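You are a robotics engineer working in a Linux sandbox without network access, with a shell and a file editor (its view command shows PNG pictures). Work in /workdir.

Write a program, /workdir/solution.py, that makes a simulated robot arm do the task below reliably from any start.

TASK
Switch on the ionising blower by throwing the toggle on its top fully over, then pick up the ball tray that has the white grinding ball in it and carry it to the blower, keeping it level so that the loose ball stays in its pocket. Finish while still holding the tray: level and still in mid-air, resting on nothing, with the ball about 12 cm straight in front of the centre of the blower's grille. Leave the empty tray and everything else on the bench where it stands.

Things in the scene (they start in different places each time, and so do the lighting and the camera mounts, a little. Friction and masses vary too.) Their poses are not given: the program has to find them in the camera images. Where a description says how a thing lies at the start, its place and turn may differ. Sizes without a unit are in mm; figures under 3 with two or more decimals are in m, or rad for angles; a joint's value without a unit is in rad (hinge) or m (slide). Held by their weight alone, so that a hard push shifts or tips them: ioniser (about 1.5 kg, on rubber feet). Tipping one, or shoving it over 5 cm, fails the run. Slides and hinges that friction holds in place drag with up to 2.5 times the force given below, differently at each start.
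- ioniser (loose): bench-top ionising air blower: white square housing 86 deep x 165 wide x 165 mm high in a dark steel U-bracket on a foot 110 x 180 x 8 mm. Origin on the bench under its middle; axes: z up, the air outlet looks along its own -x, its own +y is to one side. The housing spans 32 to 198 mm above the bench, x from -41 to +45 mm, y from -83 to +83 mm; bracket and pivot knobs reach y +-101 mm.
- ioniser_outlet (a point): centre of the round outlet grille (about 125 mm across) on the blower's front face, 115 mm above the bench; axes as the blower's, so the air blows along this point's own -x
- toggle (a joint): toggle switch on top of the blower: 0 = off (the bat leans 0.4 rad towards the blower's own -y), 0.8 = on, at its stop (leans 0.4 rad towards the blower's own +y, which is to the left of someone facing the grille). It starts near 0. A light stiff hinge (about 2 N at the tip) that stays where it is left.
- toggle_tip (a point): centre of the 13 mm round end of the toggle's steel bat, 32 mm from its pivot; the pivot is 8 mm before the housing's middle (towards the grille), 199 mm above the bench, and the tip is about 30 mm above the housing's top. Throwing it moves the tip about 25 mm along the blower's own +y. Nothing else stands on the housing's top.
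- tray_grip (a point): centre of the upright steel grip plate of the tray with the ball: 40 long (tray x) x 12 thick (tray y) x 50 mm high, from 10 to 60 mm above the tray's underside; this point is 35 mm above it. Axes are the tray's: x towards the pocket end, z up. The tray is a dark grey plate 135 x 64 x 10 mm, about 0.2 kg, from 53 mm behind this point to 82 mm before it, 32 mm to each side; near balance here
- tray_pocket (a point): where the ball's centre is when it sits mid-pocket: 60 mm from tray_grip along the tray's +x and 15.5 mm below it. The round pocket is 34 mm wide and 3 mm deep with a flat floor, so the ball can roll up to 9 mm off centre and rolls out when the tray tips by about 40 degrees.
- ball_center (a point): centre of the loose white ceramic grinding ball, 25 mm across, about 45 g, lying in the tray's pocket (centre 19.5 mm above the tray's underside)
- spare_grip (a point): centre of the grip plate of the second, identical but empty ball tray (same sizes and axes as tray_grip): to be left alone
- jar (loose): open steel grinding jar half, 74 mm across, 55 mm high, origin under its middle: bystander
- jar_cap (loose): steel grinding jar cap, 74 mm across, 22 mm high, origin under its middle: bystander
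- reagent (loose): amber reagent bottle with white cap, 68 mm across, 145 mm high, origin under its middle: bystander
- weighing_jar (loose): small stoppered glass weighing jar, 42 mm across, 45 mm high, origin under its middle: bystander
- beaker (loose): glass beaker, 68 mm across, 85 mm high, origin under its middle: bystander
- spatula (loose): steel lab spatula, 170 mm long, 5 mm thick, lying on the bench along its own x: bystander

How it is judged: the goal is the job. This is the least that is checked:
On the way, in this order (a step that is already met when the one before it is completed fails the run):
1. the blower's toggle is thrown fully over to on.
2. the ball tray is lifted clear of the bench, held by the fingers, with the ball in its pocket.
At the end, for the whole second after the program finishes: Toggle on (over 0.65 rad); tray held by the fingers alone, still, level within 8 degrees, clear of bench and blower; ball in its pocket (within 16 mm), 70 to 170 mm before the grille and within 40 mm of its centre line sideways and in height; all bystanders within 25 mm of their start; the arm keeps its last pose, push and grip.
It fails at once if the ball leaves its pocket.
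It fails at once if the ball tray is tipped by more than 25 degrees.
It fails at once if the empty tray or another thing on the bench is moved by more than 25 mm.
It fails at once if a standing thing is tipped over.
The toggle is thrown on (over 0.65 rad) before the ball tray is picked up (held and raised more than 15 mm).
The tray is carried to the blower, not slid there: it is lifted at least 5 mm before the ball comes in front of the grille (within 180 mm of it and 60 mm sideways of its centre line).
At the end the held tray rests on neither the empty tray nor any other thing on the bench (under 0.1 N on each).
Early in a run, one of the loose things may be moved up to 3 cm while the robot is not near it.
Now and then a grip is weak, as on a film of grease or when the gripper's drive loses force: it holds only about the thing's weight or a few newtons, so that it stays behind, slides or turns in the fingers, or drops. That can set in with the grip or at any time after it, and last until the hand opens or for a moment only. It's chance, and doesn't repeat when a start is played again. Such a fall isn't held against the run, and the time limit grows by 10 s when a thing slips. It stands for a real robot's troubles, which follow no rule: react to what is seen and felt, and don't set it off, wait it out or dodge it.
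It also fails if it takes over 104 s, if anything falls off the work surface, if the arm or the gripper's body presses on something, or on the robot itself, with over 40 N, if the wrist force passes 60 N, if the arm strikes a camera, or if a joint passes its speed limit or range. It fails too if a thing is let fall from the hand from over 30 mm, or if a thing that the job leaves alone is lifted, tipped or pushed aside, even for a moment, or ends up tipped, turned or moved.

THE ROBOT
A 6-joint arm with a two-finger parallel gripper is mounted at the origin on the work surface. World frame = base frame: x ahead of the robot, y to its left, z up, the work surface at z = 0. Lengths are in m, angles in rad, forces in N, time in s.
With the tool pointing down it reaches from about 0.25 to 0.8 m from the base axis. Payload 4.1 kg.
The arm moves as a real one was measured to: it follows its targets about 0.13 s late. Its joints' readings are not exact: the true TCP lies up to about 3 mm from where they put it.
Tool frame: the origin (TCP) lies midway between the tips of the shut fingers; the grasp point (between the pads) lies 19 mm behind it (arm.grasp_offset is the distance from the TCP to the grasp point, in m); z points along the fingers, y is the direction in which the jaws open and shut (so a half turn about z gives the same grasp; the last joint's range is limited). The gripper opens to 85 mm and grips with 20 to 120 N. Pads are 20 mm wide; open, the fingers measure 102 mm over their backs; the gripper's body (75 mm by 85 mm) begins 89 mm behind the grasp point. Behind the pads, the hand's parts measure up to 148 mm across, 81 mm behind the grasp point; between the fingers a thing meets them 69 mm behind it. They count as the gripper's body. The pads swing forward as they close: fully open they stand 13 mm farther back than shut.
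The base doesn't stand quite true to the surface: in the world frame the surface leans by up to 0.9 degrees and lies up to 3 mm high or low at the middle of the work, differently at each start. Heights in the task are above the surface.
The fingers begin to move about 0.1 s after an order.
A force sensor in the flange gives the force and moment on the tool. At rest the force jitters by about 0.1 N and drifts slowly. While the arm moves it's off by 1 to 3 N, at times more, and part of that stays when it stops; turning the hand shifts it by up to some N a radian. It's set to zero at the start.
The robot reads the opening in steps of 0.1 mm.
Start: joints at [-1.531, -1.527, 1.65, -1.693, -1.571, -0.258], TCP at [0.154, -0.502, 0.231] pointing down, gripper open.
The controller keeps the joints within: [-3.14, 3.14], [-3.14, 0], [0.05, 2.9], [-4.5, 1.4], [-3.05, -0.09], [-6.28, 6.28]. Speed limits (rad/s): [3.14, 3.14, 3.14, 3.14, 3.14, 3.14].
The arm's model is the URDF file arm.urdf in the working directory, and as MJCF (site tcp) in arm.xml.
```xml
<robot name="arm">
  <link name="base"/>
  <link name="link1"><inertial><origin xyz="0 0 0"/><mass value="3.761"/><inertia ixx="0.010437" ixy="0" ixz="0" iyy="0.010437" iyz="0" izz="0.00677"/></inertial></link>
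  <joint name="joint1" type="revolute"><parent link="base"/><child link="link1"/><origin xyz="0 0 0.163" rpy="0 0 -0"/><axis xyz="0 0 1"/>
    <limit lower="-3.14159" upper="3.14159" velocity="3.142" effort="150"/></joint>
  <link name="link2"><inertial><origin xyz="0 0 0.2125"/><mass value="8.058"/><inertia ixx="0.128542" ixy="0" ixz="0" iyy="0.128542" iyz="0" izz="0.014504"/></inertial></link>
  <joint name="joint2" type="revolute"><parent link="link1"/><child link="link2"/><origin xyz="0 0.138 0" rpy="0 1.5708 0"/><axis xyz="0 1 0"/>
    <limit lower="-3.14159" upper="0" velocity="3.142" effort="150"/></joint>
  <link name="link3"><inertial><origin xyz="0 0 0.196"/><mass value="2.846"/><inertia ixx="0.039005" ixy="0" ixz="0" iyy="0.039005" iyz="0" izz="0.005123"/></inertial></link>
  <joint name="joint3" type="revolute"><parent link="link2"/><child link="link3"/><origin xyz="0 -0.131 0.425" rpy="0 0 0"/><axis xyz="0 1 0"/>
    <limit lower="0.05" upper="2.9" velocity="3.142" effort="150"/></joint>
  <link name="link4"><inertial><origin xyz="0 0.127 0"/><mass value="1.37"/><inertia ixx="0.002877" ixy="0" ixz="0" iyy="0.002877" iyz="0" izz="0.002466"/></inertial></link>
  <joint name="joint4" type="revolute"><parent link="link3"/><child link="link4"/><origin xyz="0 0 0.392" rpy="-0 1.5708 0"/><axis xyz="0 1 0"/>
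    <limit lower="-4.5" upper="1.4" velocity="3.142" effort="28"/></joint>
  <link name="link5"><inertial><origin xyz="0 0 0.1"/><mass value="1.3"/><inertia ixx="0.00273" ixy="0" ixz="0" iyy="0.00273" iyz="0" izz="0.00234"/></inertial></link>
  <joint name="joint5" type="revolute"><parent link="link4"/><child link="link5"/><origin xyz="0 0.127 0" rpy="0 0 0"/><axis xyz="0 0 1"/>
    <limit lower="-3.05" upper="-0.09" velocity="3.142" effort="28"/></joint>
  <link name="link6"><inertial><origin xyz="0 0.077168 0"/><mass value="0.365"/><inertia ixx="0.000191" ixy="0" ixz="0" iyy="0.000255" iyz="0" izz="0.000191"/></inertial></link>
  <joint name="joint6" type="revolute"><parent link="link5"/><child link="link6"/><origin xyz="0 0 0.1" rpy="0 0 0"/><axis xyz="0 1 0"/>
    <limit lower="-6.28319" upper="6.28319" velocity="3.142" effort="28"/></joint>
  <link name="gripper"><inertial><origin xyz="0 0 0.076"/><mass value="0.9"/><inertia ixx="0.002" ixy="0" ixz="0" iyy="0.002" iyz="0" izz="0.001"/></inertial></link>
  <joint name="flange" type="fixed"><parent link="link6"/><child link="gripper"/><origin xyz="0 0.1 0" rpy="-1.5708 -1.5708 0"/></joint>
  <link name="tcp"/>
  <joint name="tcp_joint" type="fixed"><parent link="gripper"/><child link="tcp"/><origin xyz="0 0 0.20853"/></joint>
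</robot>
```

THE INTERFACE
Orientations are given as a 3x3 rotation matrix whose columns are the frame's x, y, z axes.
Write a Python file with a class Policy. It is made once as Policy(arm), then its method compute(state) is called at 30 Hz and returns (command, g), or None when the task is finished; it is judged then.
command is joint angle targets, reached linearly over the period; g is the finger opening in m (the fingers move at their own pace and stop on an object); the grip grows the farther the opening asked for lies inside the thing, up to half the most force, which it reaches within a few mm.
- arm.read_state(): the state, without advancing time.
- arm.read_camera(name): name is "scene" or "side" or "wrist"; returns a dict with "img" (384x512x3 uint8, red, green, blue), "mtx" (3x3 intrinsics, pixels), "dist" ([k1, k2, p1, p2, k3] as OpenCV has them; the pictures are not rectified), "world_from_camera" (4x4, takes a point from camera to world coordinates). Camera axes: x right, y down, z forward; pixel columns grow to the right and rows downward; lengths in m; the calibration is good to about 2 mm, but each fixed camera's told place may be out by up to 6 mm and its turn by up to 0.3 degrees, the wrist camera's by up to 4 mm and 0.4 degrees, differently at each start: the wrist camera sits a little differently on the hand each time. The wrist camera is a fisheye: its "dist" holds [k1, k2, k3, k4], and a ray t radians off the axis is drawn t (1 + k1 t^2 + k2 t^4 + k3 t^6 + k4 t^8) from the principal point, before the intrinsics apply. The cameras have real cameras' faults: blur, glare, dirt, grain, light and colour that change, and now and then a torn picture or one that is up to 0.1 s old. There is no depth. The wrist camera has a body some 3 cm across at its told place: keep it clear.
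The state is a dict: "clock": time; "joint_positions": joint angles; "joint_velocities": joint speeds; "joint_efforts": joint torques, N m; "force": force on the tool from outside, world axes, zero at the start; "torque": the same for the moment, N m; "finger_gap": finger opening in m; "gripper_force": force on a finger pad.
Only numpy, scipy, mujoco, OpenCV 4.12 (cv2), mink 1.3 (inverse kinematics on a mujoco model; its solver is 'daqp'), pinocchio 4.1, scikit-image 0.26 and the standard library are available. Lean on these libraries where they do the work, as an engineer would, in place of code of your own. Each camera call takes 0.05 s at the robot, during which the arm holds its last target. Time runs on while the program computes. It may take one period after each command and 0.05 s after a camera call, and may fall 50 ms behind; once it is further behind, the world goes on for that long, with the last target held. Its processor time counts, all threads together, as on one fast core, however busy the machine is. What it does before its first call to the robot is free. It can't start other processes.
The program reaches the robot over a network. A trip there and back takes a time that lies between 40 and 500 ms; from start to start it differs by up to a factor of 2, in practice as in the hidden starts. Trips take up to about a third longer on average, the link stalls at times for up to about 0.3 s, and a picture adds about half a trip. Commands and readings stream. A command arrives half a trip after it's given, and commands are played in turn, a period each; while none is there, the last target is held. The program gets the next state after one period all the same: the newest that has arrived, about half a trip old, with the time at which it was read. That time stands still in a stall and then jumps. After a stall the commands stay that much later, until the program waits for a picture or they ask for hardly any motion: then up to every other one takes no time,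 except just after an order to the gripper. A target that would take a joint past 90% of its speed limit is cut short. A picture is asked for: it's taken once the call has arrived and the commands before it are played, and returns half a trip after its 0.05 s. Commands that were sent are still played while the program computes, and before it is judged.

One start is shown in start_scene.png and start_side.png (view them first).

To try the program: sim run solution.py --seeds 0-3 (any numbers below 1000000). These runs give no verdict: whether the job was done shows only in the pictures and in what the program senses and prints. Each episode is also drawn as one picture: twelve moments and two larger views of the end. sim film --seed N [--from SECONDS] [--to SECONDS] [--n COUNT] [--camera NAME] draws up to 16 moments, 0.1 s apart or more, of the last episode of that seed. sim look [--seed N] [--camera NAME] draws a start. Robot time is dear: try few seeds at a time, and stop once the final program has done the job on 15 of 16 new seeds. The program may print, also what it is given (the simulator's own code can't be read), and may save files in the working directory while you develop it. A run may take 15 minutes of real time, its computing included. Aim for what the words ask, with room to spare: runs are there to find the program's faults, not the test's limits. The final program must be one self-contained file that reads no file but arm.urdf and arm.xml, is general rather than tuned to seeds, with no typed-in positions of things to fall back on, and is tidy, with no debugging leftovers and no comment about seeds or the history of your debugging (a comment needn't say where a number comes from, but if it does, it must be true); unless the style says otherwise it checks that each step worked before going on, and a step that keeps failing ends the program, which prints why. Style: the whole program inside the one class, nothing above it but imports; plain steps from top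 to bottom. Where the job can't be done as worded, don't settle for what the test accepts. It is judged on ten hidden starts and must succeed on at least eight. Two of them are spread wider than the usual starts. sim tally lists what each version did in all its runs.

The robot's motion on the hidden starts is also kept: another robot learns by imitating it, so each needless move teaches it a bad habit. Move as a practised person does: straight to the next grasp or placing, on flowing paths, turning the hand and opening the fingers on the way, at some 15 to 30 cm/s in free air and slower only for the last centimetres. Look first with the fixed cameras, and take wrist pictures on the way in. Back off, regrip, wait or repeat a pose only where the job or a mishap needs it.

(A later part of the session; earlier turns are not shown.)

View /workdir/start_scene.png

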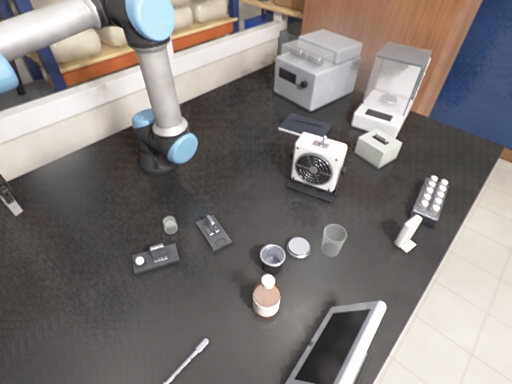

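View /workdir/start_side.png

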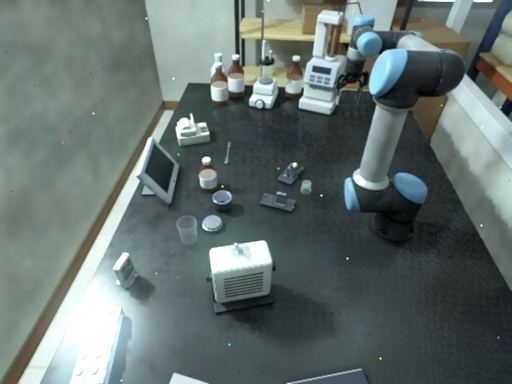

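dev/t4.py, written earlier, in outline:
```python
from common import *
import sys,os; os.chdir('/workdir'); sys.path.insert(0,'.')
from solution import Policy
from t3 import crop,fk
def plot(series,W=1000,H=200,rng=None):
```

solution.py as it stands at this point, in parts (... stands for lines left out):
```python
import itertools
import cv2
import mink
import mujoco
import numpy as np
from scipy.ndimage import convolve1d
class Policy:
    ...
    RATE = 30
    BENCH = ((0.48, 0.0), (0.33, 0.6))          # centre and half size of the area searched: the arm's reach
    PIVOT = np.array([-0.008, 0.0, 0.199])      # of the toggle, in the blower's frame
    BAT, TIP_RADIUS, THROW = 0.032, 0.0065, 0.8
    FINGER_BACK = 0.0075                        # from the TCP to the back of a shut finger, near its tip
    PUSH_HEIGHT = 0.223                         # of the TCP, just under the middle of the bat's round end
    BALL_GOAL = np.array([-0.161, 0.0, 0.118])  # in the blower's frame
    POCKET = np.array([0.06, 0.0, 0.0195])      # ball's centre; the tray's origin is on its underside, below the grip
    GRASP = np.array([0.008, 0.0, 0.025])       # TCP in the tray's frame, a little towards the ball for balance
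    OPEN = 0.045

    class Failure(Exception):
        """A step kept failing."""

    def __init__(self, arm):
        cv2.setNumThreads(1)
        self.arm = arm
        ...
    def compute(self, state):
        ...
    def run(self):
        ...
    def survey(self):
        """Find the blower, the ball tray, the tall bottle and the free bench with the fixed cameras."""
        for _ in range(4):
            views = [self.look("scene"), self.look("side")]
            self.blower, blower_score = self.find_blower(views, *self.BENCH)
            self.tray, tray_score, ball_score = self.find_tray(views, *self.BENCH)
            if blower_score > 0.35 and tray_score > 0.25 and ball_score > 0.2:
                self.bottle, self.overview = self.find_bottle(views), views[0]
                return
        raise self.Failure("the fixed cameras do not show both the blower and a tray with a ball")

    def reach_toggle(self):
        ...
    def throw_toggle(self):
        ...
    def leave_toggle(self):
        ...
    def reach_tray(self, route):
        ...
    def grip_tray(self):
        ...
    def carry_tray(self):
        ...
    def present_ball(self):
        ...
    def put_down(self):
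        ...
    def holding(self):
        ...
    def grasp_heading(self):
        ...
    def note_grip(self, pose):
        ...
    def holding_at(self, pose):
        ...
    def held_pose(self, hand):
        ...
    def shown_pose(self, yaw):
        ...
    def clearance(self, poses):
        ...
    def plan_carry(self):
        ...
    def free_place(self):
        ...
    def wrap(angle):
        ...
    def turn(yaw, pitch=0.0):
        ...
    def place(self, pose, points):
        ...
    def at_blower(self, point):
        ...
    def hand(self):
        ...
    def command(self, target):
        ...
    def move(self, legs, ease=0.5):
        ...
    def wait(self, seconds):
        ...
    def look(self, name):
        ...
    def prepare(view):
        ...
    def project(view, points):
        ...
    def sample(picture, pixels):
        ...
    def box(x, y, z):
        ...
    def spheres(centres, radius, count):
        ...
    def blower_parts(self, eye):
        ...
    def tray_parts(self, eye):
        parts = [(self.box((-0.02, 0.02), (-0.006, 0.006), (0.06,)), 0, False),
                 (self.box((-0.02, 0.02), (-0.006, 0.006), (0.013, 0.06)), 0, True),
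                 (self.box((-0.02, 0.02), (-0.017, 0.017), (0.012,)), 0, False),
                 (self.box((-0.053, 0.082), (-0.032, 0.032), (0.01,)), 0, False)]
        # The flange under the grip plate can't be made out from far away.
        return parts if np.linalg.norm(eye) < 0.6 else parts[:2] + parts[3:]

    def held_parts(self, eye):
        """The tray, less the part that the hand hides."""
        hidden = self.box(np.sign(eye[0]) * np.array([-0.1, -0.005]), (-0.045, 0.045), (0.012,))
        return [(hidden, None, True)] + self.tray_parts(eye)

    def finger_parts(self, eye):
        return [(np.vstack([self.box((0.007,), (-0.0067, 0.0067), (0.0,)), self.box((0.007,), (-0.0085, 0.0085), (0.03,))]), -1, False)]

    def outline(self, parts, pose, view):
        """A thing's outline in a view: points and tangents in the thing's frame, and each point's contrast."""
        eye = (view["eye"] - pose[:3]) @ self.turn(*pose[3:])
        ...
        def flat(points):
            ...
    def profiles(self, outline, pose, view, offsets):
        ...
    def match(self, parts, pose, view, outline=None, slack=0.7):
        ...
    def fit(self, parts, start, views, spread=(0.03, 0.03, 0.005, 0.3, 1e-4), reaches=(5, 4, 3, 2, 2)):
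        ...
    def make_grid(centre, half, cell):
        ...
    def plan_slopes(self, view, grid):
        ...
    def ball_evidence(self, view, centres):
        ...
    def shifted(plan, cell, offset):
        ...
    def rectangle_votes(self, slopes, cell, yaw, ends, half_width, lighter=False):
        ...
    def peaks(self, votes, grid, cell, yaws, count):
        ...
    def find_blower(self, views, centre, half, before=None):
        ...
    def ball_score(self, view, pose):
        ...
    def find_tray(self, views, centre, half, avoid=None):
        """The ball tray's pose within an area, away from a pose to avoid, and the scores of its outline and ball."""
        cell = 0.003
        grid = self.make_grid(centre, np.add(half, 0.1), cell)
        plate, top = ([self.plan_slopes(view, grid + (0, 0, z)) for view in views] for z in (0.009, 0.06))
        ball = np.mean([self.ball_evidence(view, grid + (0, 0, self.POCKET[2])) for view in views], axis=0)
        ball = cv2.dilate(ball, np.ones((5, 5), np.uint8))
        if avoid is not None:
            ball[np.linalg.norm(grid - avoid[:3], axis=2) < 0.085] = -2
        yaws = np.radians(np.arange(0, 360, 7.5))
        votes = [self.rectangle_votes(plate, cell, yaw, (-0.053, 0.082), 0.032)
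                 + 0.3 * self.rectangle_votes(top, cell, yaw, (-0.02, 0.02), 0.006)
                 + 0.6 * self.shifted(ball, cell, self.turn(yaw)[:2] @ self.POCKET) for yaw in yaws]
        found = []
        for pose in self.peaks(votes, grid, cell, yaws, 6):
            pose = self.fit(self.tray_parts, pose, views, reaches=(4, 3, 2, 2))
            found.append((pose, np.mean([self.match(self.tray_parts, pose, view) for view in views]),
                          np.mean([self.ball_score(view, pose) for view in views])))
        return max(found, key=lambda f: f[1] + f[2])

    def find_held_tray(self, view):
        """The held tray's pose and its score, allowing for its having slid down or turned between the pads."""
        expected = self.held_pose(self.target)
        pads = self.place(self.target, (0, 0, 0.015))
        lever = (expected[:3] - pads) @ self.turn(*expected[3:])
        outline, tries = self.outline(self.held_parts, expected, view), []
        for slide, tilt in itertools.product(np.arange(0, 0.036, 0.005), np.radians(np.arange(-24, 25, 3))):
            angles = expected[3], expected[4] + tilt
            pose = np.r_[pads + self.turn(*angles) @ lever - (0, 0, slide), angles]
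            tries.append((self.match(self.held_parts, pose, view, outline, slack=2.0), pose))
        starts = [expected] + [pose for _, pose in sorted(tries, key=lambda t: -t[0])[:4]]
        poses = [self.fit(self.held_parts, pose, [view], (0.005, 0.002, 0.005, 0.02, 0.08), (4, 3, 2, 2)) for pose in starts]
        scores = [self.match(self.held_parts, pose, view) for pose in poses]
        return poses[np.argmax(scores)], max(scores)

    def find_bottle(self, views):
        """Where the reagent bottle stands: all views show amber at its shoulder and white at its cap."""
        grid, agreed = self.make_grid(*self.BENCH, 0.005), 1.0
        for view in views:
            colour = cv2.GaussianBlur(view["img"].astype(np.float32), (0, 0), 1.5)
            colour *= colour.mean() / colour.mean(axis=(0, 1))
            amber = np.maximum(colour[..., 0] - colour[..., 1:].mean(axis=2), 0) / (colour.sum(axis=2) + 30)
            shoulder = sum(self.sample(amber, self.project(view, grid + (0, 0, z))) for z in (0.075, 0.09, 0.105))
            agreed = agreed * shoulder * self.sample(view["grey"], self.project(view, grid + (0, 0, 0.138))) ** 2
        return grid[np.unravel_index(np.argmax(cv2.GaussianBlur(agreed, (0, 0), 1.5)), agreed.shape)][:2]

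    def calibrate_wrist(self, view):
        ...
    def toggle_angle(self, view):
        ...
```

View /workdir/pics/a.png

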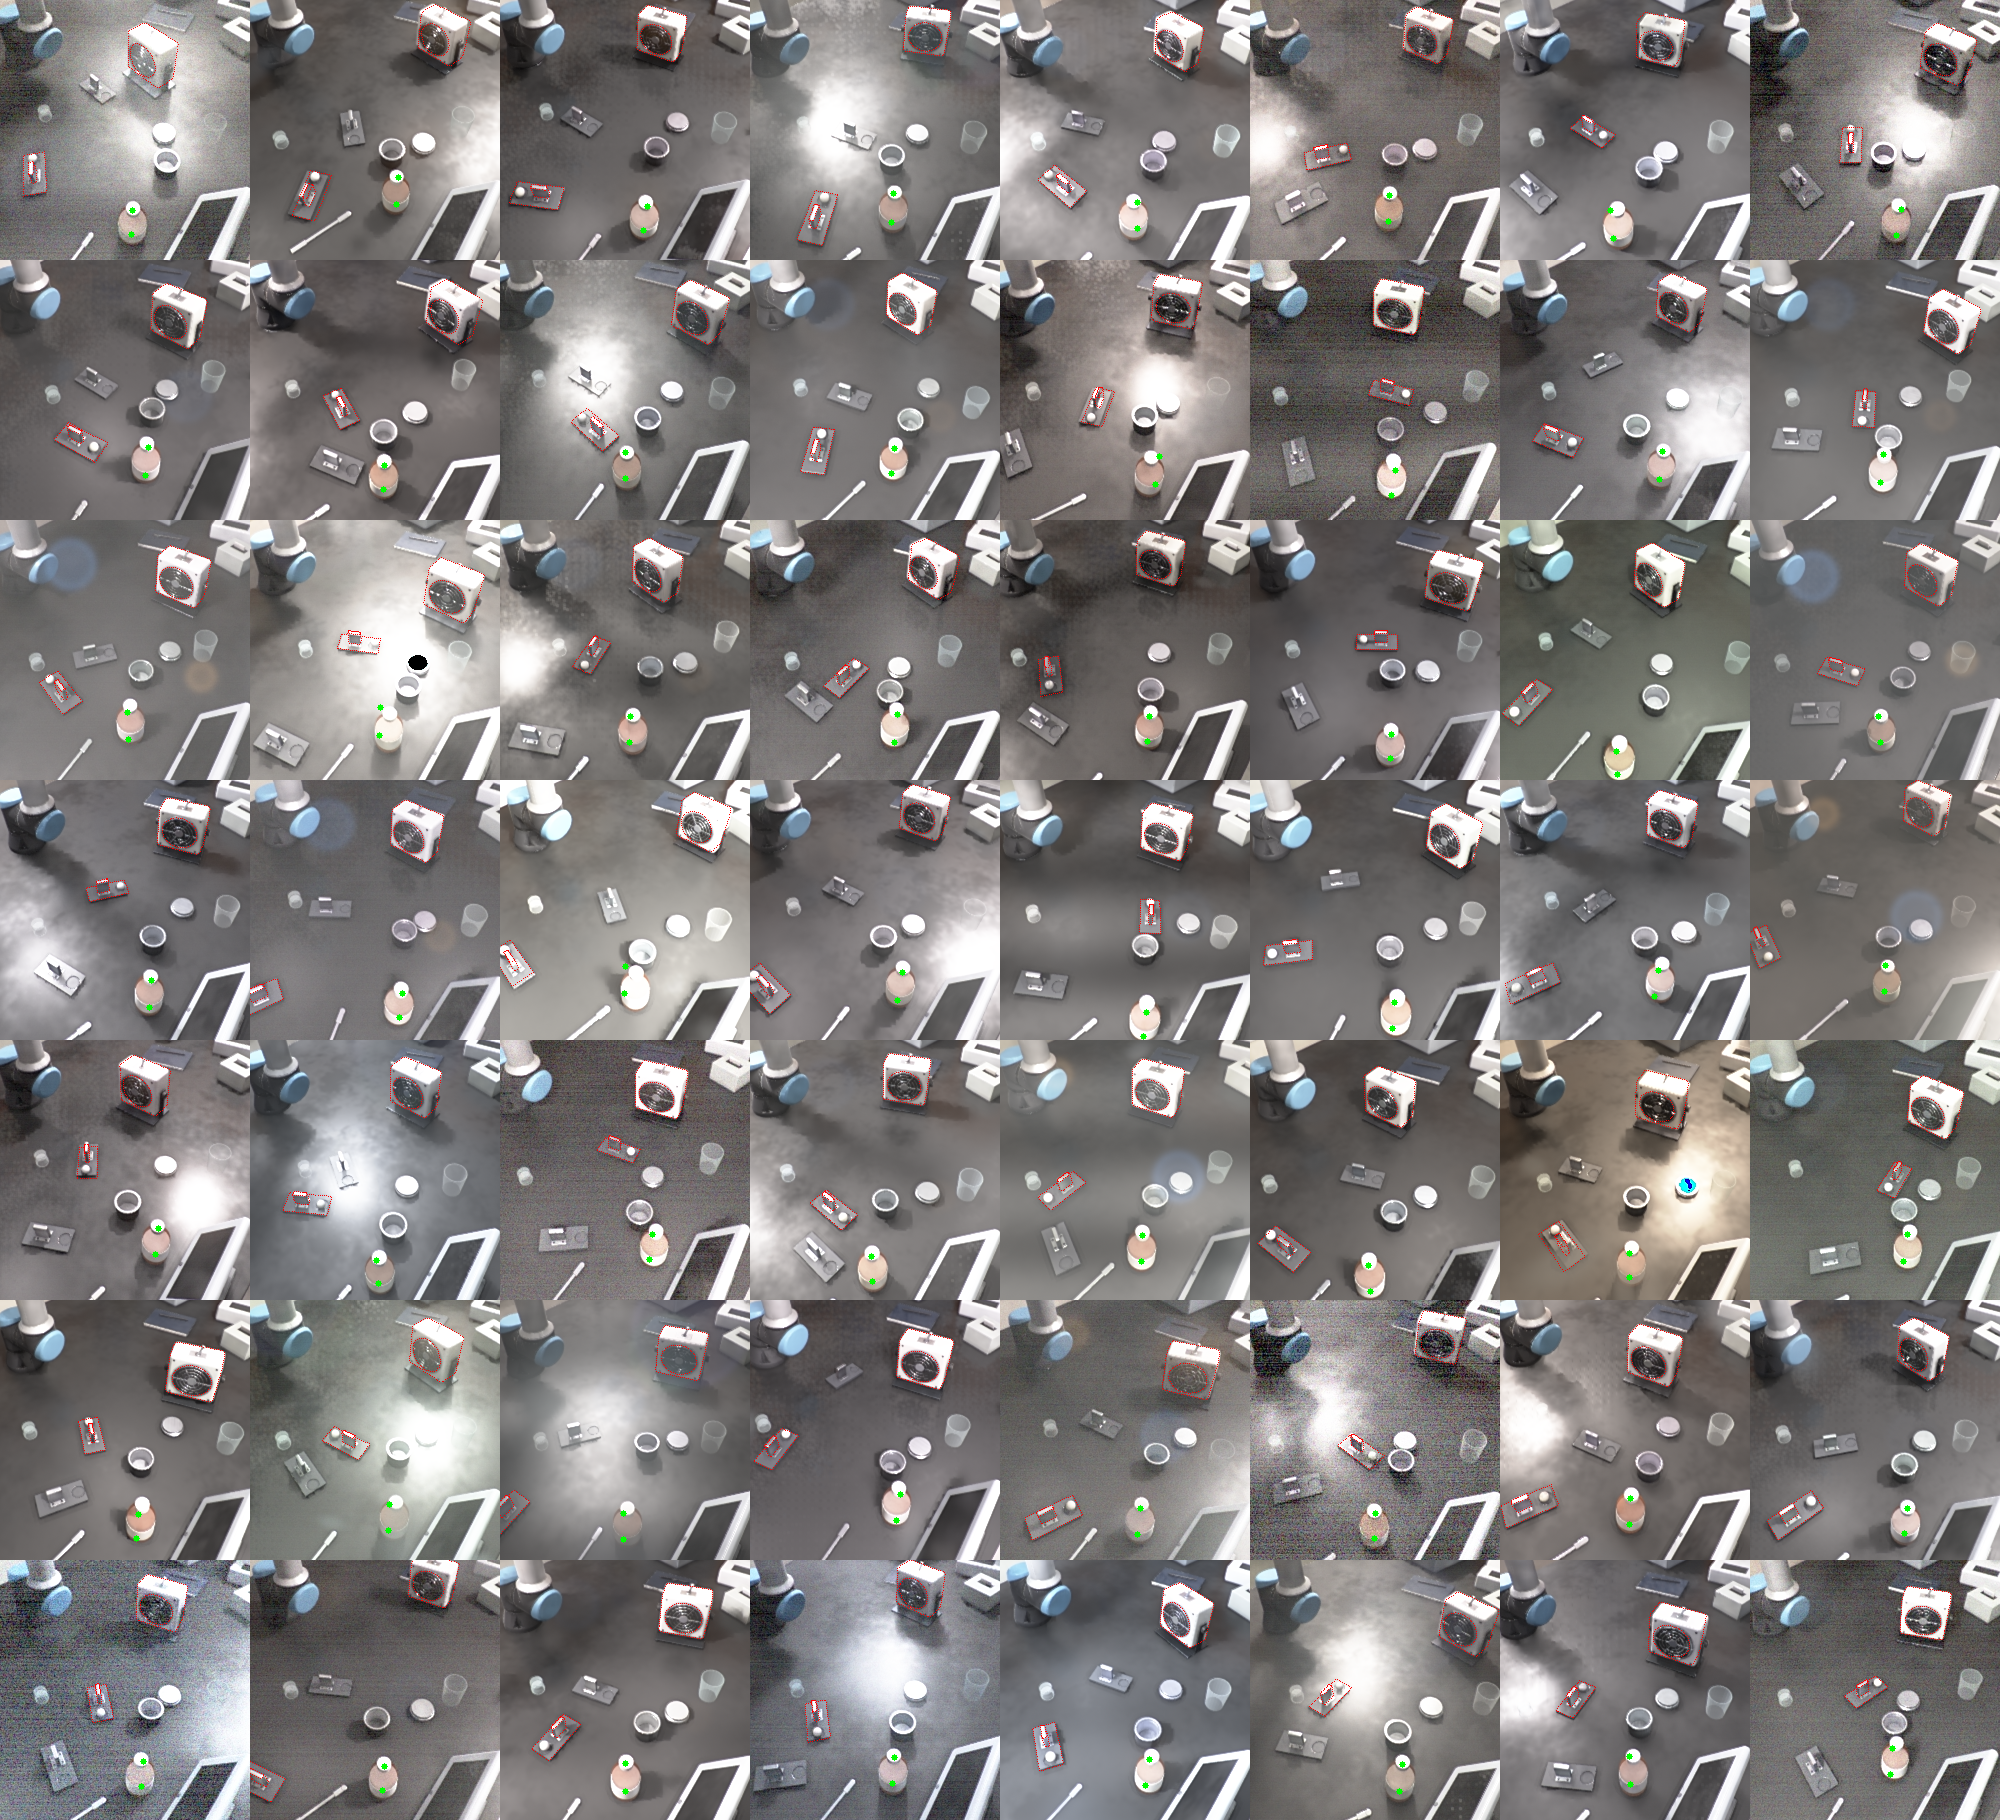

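```bash
cd /workdir/dev; cat > t8.py <<'E'
from t4 import *
D=load(); rows=[]; ims=[]
plate=lambda e:[(c,None,h) for c,_,h in V.tray_parts(e)[1:2]]+V.tray_parts(e)[-1:]
grip=lambda e:V.tray_parts(e)[:2]
for i,d in enumerate(D):
  for k in '01':
    vs=[V.prepare(d[c+k]) for c in('scene','side')]
    got=[]; of=V.fit
    def f(*a,**kw): p=of(*a,**kw); got.append(p); return p
    V.fit=f; best=V.find_tray(vs,*V.BENCH)[0]; V.fit=of
    for p in got:
        true=np.linalg.norm((p-best)[:2])<.012 and abs(V.wrap(p[3]-best[3]))<.2
        rows.append([i,int(k),true,np.linalg.norm((p-best)[:2]),*p[:2]]+[V.match(m,p,v) for m in (V.tray_parts,plate,grip) for v in vs]+[V.ball_score(v,p) for v in vs])
np.save('/workdir/data/feat.npy',np.array(rows,float))
E
OMP_NUM_THREADS=1 python t8.py; cat > t9.py <<'E'
import numpy as np
np.set_printoptions(suppress=True,precision=2,linewidth=170)
F=np.load('/workdir/data/feat.npy'); al,pl,gr,b=F[:,6:8],F[:,8:10],F[:,10:12],F[:,12:14]
def ev(name,s,show=0):
    M=[]
    for i in range(56):
      for k in (0,1):
        m=(F[:,0]==i)&(F[:,1]==k); t=m&(F[:,2]==1); o=m&(F[:,2]==0)&(F[:,3]>.03)
        j=np.where(o)[0][np.argmax(s[o])]; jt=np.where(t)[0][np.argmax(s[t])]; M.append((s[jt]-s[j],jt,j))
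    M.sort(); print(name,np.array([m[0] for m in M[:10]]))
    for m in M[:show]: print(F[m[1]],'\n',F[m[2]],'\n')
ev('now',al.mean(1)+b.mean(1),6)
ev('prod',al.mean(1)*b.max(1)*2)
ev('pl max',pl.mean(1)+b.max(1))
ev('pl mix',pl.mean(1)+(b.max(1)+b.mean(1))/2)
ev('al mix',al.mean(1)+(b.max(1)+b.mean(1))/2)
ev('al max',al.mean(1)+b.max(1))
ev('pl prod',pl.mean(1)*(b.max(1)+b.mean(1)))
ev('minpg',np.minimum(pl.mean(1),gr.mean(1))+(b.max(1)+b.mean(1))/2)
E
python t9.py
```

```text
now [0.01 0.01 0.04 0.06 0.06 0.08 0.12 0.13 0.2  0.21]
[53.    1.    1.    0.    0.44 -0.14  0.47  0.5   0.49  0.57  0.43  0.4   0.16  0.65] 
 [53.    1.    0.    0.17  0.49 -0.29  0.74  0.62  0.8   0.7   0.67  0.53  0.2   0.2 ] 

[53.    0.    1.    0.    0.44 -0.14  0.47  0.51  0.49  0.58  0.44  0.41  0.16  0.65] 
 [53.    0.    0.    0.16  0.49 -0.29  0.75  0.63  0.81  0.71  0.67  0.54  0.19  0.21] 

[17.    1.    1.    0.    0.47 -0.03  0.61  0.59  0.6   0.57  0.63  0.62  0.07  0.64] 
 [17.    1.    0.    0.38  0.54 -0.41  0.77  0.67  0.87  0.68  0.61  0.65  0.21  0.19] 

[16.    1.    1.    0.    0.52 -0.24  0.67  0.6   0.7   0.53  0.64  0.68  0.65  0.  ] 
 [16.    1.    0.    0.15  0.49 -0.09  0.79  0.5   0.85  0.48  0.71  0.53  0.12  0.39] 

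[16.    0.    1.    0.    0.52 -0.24  0.67  0.59  0.7   0.52  0.64  0.68  0.64  0.  ] 
 [16.    0.    0.    0.15  0.49 -0.09  0.79  0.5   0.85  0.48  0.71  0.53  0.11  0.39] 

[17.    0.    1.    0.    0.47 -0.03  0.6   0.66  0.59  0.65  0.62  0.67  0.08  0.63] 
 [17.    0.    0.    0.38  0.54 -0.41  0.77  0.66  0.87  0.68  0.61  0.63  0.2   0.18] 

prod [0.16 0.17 0.2  0.2  0.21 0.22 0.27 0.27 0.27 0.28]
pl max [-0.01 -0.01  0.01  0.02  0.03  0.03  0.03  0.03  0.07  0.08]
pl mix [-0.02  0.03  0.04  0.04  0.06  0.06  0.07  0.07  0.07  0.08]
al mix [0.13 0.13 0.15 0.15 0.18 0.19 0.2  0.2  0.21 0.21]
al max [0.15 0.15 0.17 0.18 0.18 0.19 0.2  0.2  0.22 0.23]
pl prod [0.05 0.1  0.1  0.1  0.1  0.11 0.11 0.11 0.11 0.11]
minpg [0.14 0.14 0.16 0.16 0.17 0.18 0.19 0.2  0.21 0.22]
```

```bash
cd /workdir; python - <<'E'
s=open('solution.py').read()
s=s.replace('''        if avoid is not None:
            ball[np.linalg.norm(grid - avoid[:3], axis=2) < 0.085] = -2
''','')
s=s.replace('''        found = []
        for pose in self.peaks(votes, grid, cell, yaws, 6):''','''        found = []
        for pose in self.peaks(votes, grid, cell, yaws, 8):
            if avoid is not None and np.linalg.norm((pose - avoid)[:2]) < 0.03:
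                continue''')
s=s.replace('''np.mean([self.ball_score(view, pose) for view in views])))
        return max(found, key=lambda f: f[1] + f[2])''','''max(self.ball_score(view, pose) for view in views)))
        return max(found, key=lambda f: f[1] * f[2])''')
s=s.replace("ball_score > 0.2:","ball_score > 0.3:")
open('solution.py','w').write(s)
E
cd dev; cat > t10.py <<'E'
from t4 import *
import time
R=runs()[-12:]; ims=[]
for r in R:
    W=[p for p in r['pics'] if p[0]=='wrist']; p=r['end']['tray']; V.blower=r['end']['blower']
    t0=time.time(); a=V.toggle_angle(V.prepare(W[1][1])); t1=time.time()
    q=V.find_tray([V.prepare(W[-2][1])],W[-2][4]['tray'][:2],(.05,.05)); t2=time.time()
    V.target=np.r_[W[-1][3],0]; g=min(r['tr'],key=lambda x:x[1][2])[1]
    V.grip=np.r_[0,0,.025,V.wrap(g[3]-p[3]),0]; v=V.prepare(W[-1][1])
    h,s=V.find_held_tray(v); t3=time.time(); e=V.held_pose(V.target)
    print(np.round(a,2),(q[0]-p)[:4],np.round(q[1:],2),'| held',((h-e)[:3]@V.turn(e[3])*1000).round(1),np.degrees((h-e)[3:]).round(1),round(s,2),[round(float(V.ball_score(V.prepare(x[1]),h)),2) for x in r['pics'][-3:]],np.diff([t0,t1,t2,t3]).round(2))
    ims.append(crop(v,[V.project(v,V.place(h,V.outline(V.held_parts,h,v)[0]))],80,3,(250,180)))
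save('a.png',ims,4)
E
OMP_NUM_THREADS=1 python t10.py
```

View /workdir/pics/a.png

```text
[0.8  0.72] [0.     0.0001 0.0008 0.0002] [0.73 0.68] | held [-1.   0.2  2.2] [0.1 1.3] 0.7 [0.72, 0.68, 0.58] [0.05 0.07 0.06]
[0.82 0.79] [-0.      0.0002  0.0007 -0.0038] [0.63 0.67] | held [ 0.8  0.  -1.9] [-0.1  0.9] 0.68 [0.76, 0.5, 0.53] [0.05 0.07 0.06]
[0.78 0.74] [-0.      0.0001  0.0008  0.0007] [0.66 0.7 ] | held [-8.2  0.2 -0.8] [0.1 8.1] 0.6 [0.52, 0.65, 0.73] [0.05 0.07 0.06]
[0.77 0.8 ] [-0.0003  0.0001  0.0005  0.0019] [0.77 0.63] | held [ 0.9 -0.  -1. ] [ 0.1 -1.6] 0.51 [0.72, 0.35, 0.68] [0.05 0.07 0.06]
[0.77 0.85] [ 0.0003 -0.0001  0.0003  0.0009] [0.77 0.68] | held [-0.7  0.8 -1.8] [-0.8 -0.5] 0.69 [0.69, 0.65, 0.62] [0.05 0.07 0.06]
[0.77 0.75] [ 0.0001 -0.0003  0.0001  0.0004] [0.71 0.68] | held [-1.2 -0.   1.5] [-0.2  1.5] 0.7 [0.66, 0.26, 0.63] [0.06 0.07 0.06]
[0.77 0.82] [-0.0002  0.      0.0004  0.0006] [0.63 0.66] | held [ 0.3 -0.7  0.1] [0.3 1.3] 0.7 [0.77, 0.62, 0.68] [0.05 0.07 0.05]
[0.78 0.62] [-0.0001  0.      0.0005  0.0002] [0.69 0.68] | held [0.4 0.3 0.2] [-0.   1.3] 0.76 [0.73, 0.14, 0.65] [0.05 0.07 0.06]
[0.77 0.77] [ 0.0002  0.0002  0.0006 -0.0031] [0.75 0.74] | held [-1.2 -0.6  4.1] [-0.1  1.9] 0.79 [0.64, 0.57, 0.55] [0.05 0.07 0.06]
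[0.78 0.85] [-0.0001  0.0002  0.0017  0.0005] [0.78 0.7 ] | held [-2.2 -0.   2.4] [-0.3  5.9] 0.72 [0.68, 0.59, 0.7] [0.05 0.07 0.06]
[0.77 0.68] [0.0001 0.     0.001  0.0011] [0.73 0.69] | held [ 0.2 -0.5  2.7] [-0.1 -0.2] 0.74 [0.65, 0.69, 0.65] [0.05 0.07 0.06]
[0.77 0.67] [ 0.0003 -0.0005  0.0011  0.0002] [0.74 0.63] | held [-2.7  0.8  2.2] [-0.1  3.8] 0.63 [0.69, 0.68, 0.52] [0.05 0.07 0.06]
```

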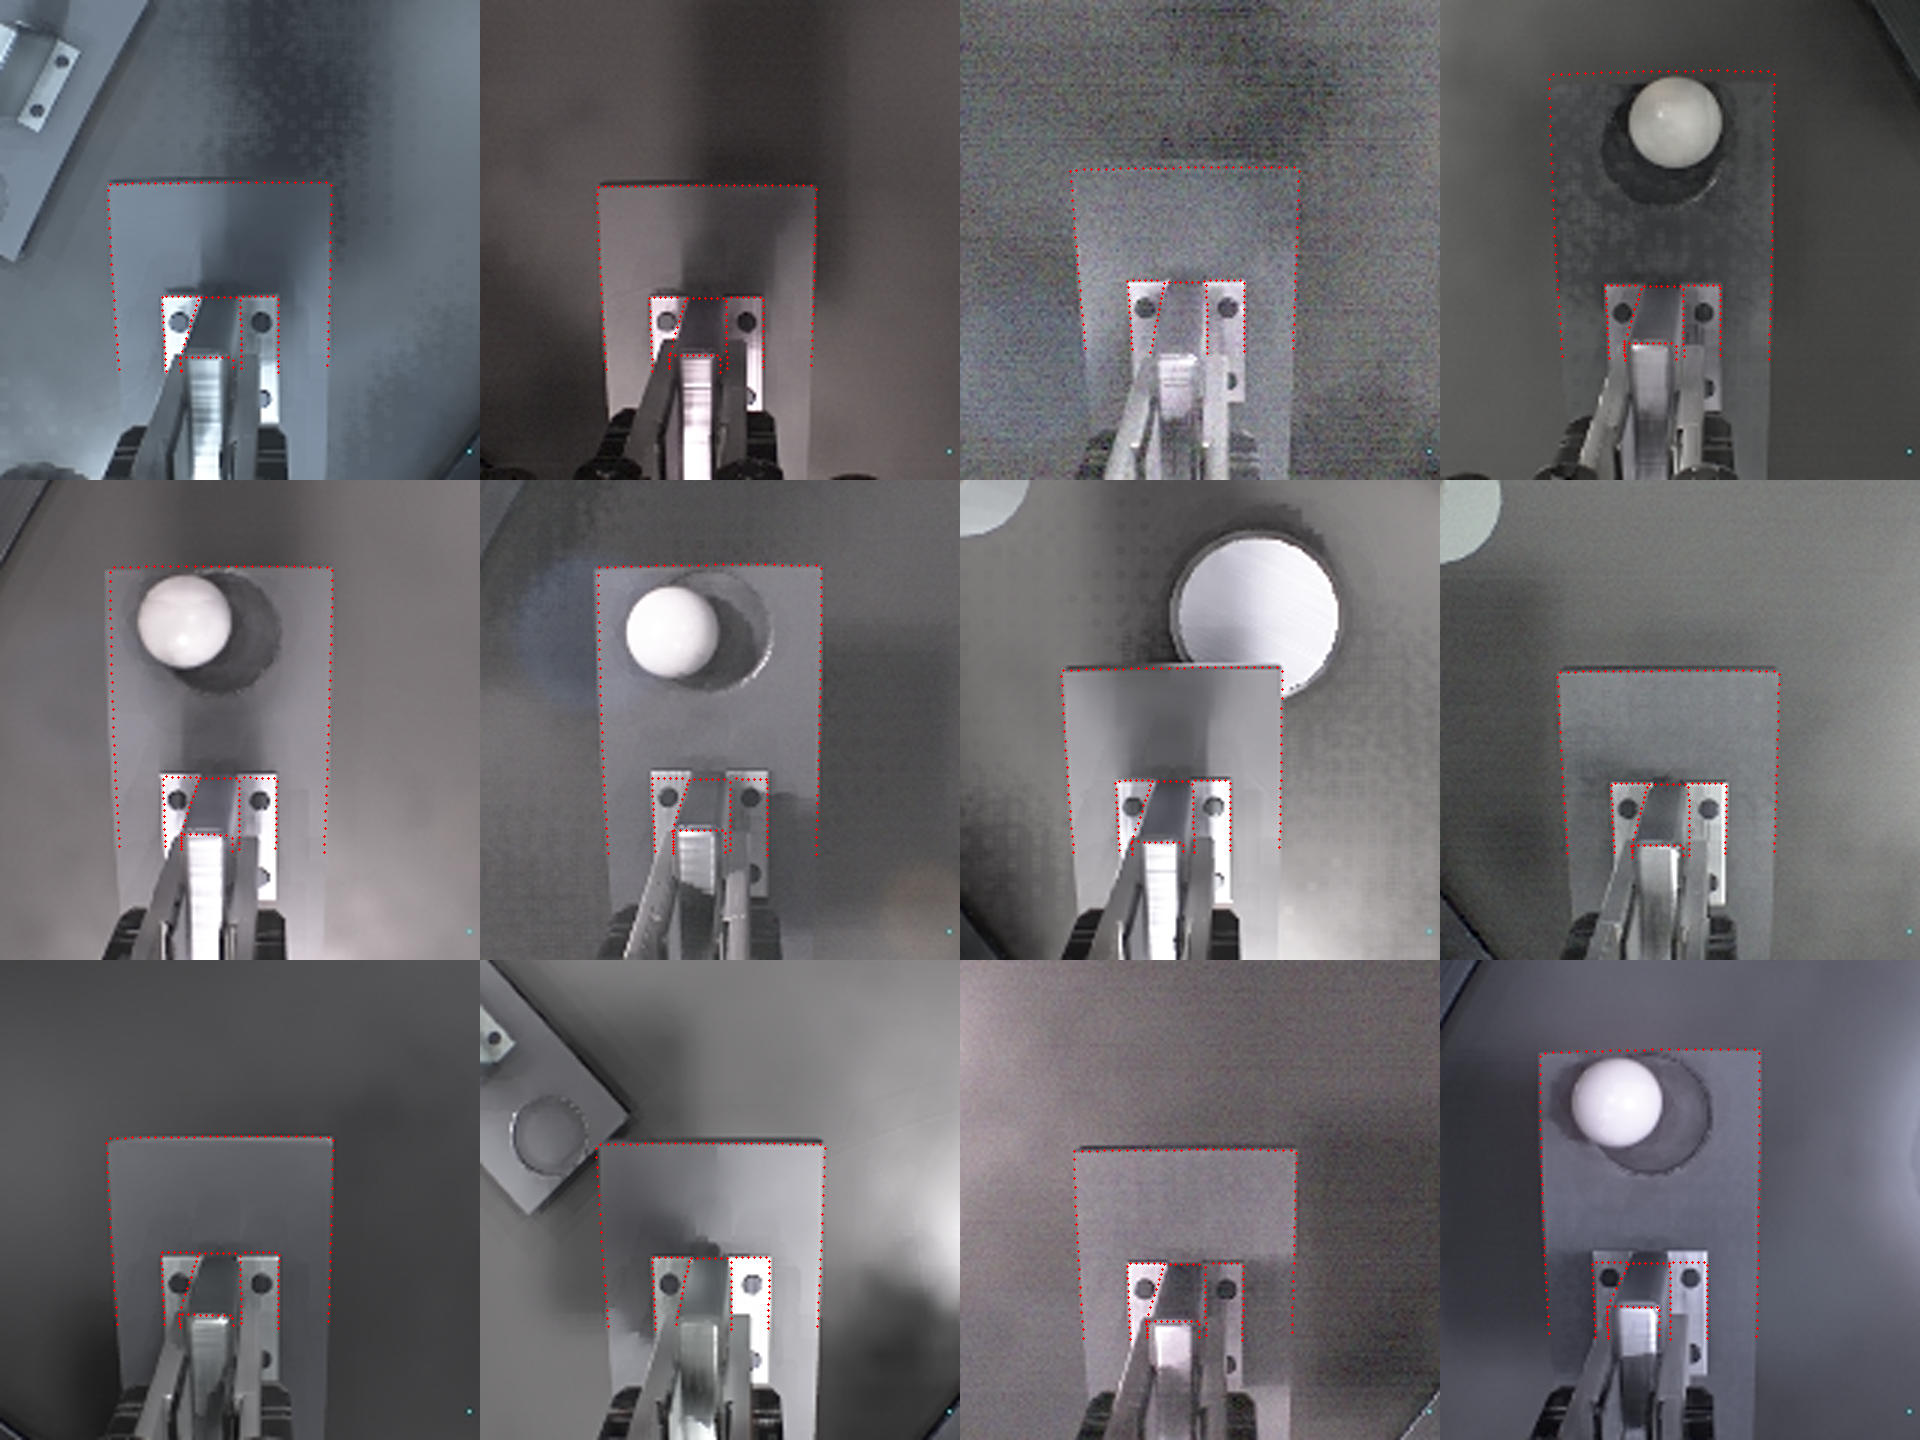

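```bash
cd /workdir; python - <<'E'
s=open('solution.py').read()
s=s.replace("(-0.053, 0.082)","(-0.053, 0.08)")
a=s.index("    def held_parts("); b=s.index("    def finger_parts(")
s=s[:a]+'''    def held_parts(self, eye):
        """The tray, less the part that the hand hides, with its origin where the pads pinch it."""
        hidden = self.box(np.sign(eye[0]) * np.array([-0.1, -0.005]), (-0.045, 0.045), (0.012,))
        return [(points - self.PINCH, *rest) for points, *rest in [(hidden, None, True)] + self.tray_parts(eye)]

'''+s[b:]
a=s.index("    def find_held_tray("); b=s.index("    def find_bottle(")
s=s[:a]+'''    def find_held_tray(self, view):
        """The held tray's pose and its score, allowing for its having slid down or turned between the pads."""
        expected = self.held_pose(self.target)
        expected[:3] = self.place(expected, self.PINCH)
        outline = self.outline(self.held_parts, expected, view)
        tries = [expected + (0, 0, -slide, 0, tilt)
                 for slide in np.arange(0, 0.036, 0.005) for tilt in np.radians(np.arange(-24, 25, 3))]
        tries.sort(key=lambda pose: -self.match(self.held_parts, pose, view, outline, slack=1.5))
        poses = [self.fit(self.held_parts, pose, [view], (0.0005, 0.001, 0.003, 0.01, 0.05), (4, 3, 2, 2))
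                 for pose in [expected] + tries[:4]]
        scores = [self.match(self.held_parts, pose, view) for pose in poses]
        pose = poses[np.argmax(scores)]
        return np.r_[self.place(pose, -self.PINCH), pose[3:]], max(scores)

'''+s[b:]
s=s.replace("    OPEN = 0.045\n","    PINCH = np.array([0.008, 0.0, 0.052])       # about which the tray turns when it slips\n    OPEN = 0.045\n")
open('solution.py','w').write(s)
E
cd dev; sed -i 's/V.grip=np.r_\[0,0,.025,V.wrap(g\[3\]-p\[3\]),0\]/V.target=np.r_[g,0]; V.note_grip(q[0]); V.target=np.r_[W[-1][3],0]; F=np.array([x[0]["gripper_force"] for x in r["tr"]]); F=F[F>30]; print(F[[0,1,2,3,10,25,-1]].round(2),end=" ")/; s/(q\[0\]-p)\[:4\],//' t10.py;  OMP_NUM_THREADS=1 python t10.py
```

```text
[62.75 62.62 62.62 62.62 62.61 61.76 61.75] [0.8  0.72] [0.73 0.68] | held [-1.1 -0.  -0.7] [0.  1.5] 0.7 [0.71, 0.67, 0.58] [0.06 0.08 0.06]
[62.78 62.78 62.78 62.78 62.78 62.03 62.02] [0.82 0.79] [0.64 0.67] | held [ 1.   0.1 -1.5] [ 0. -1.] 0.66 [0.77, 0.5, 0.53] [0.06 0.08 0.06]
[48.56 62.29 62.31 62.3  62.4  61.27 58.72] [0.78 0.74] [0.65 0.7 ] | held [-9.7  0.1 -1.6] [-0. 11.] 0.59 [0.28, 0.62, 0.74] [0.07 0.07 0.06]
[30.95 61.42 61.42 61.43 61.43 60.79 60.79] [0.77 0.8 ] [0.78 0.61] | held [ 1.6 -0.  -1.3] [-0.1 -2. ] 0.58 [0.72, 0.34, 0.69] [0.06 0.07 0.06]
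[52.13 60.32 60.35 60.35 60.36 59.52 59.52] [0.77 0.85] [0.77 0.68] | held [-0.7  0.7  1.8] [-0.1  0.9] 0.69 [0.69, 0.65, 0.63] [0.06 0.08 0.06]
[61.69 61.71 61.71 61.71 61.71 61.04 61.03] [0.77 0.75] [0.72 0.68] | held [-0.3  0.1 -0.7] [-0. -0.] 0.78 [0.67, 0.44, 0.63] [0.06 0.08 0.06]
[62.77 62.77 62.77 62.77 62.77 62.06 62.06] [0.77 0.82] [0.64 0.66] | held [ 0.1 -0.6  0.3] [0.2 0.4] 0.7 [0.77, 0.63, 0.68] [0.06 0.08 0.06]
[49.71 61.99 61.99 61.99 61.99 61.33 61.33] [0.78 0.62] [0.7  0.68] | held [0.7 0.2 1. ] [-0.1 -0.7] 0.74 [0.73, 0.14, 0.65] [0.06 0.08 0.06]
[48.75 63.06 63.06 63.06 63.06 62.47 62.46] [0.77 0.77] [0.75 0.74] | held [-1.2 -0.2  1.5] [0.3 1.5] 0.79 [0.64, 0.57, 0.55] [0.06 0.08 0.06]
[62.98 62.76 62.77 62.77 62.76 61.98 61.98] [0.78 0.85] [0.79 0.7 ] | held [-0.6 -0.1  2. ] [-0.1  0.7] 0.68 [0.67, 0.66, 0.7] [0.06 0.08 0.06]
[49.89 62.12 62.14 62.14 62.14 61.62 61.58] [0.77 0.68] [0.73 0.69] | held [ 0.3 -0.4  1.1] [ 0.  -0.7] 0.73 [0.64, 0.69, 0.65] [0.06 0.08 0.06]
[61.72 62.23 62.25 62.25 62.25 61.56 61.54] [0.77 0.67] [0.76 0.64] | held [ 0.6  0.7 -2.1] [-0.  -0.5] 0.73 [0.69, 0.68, 0.52] [0.06 0.08 0.06]
```

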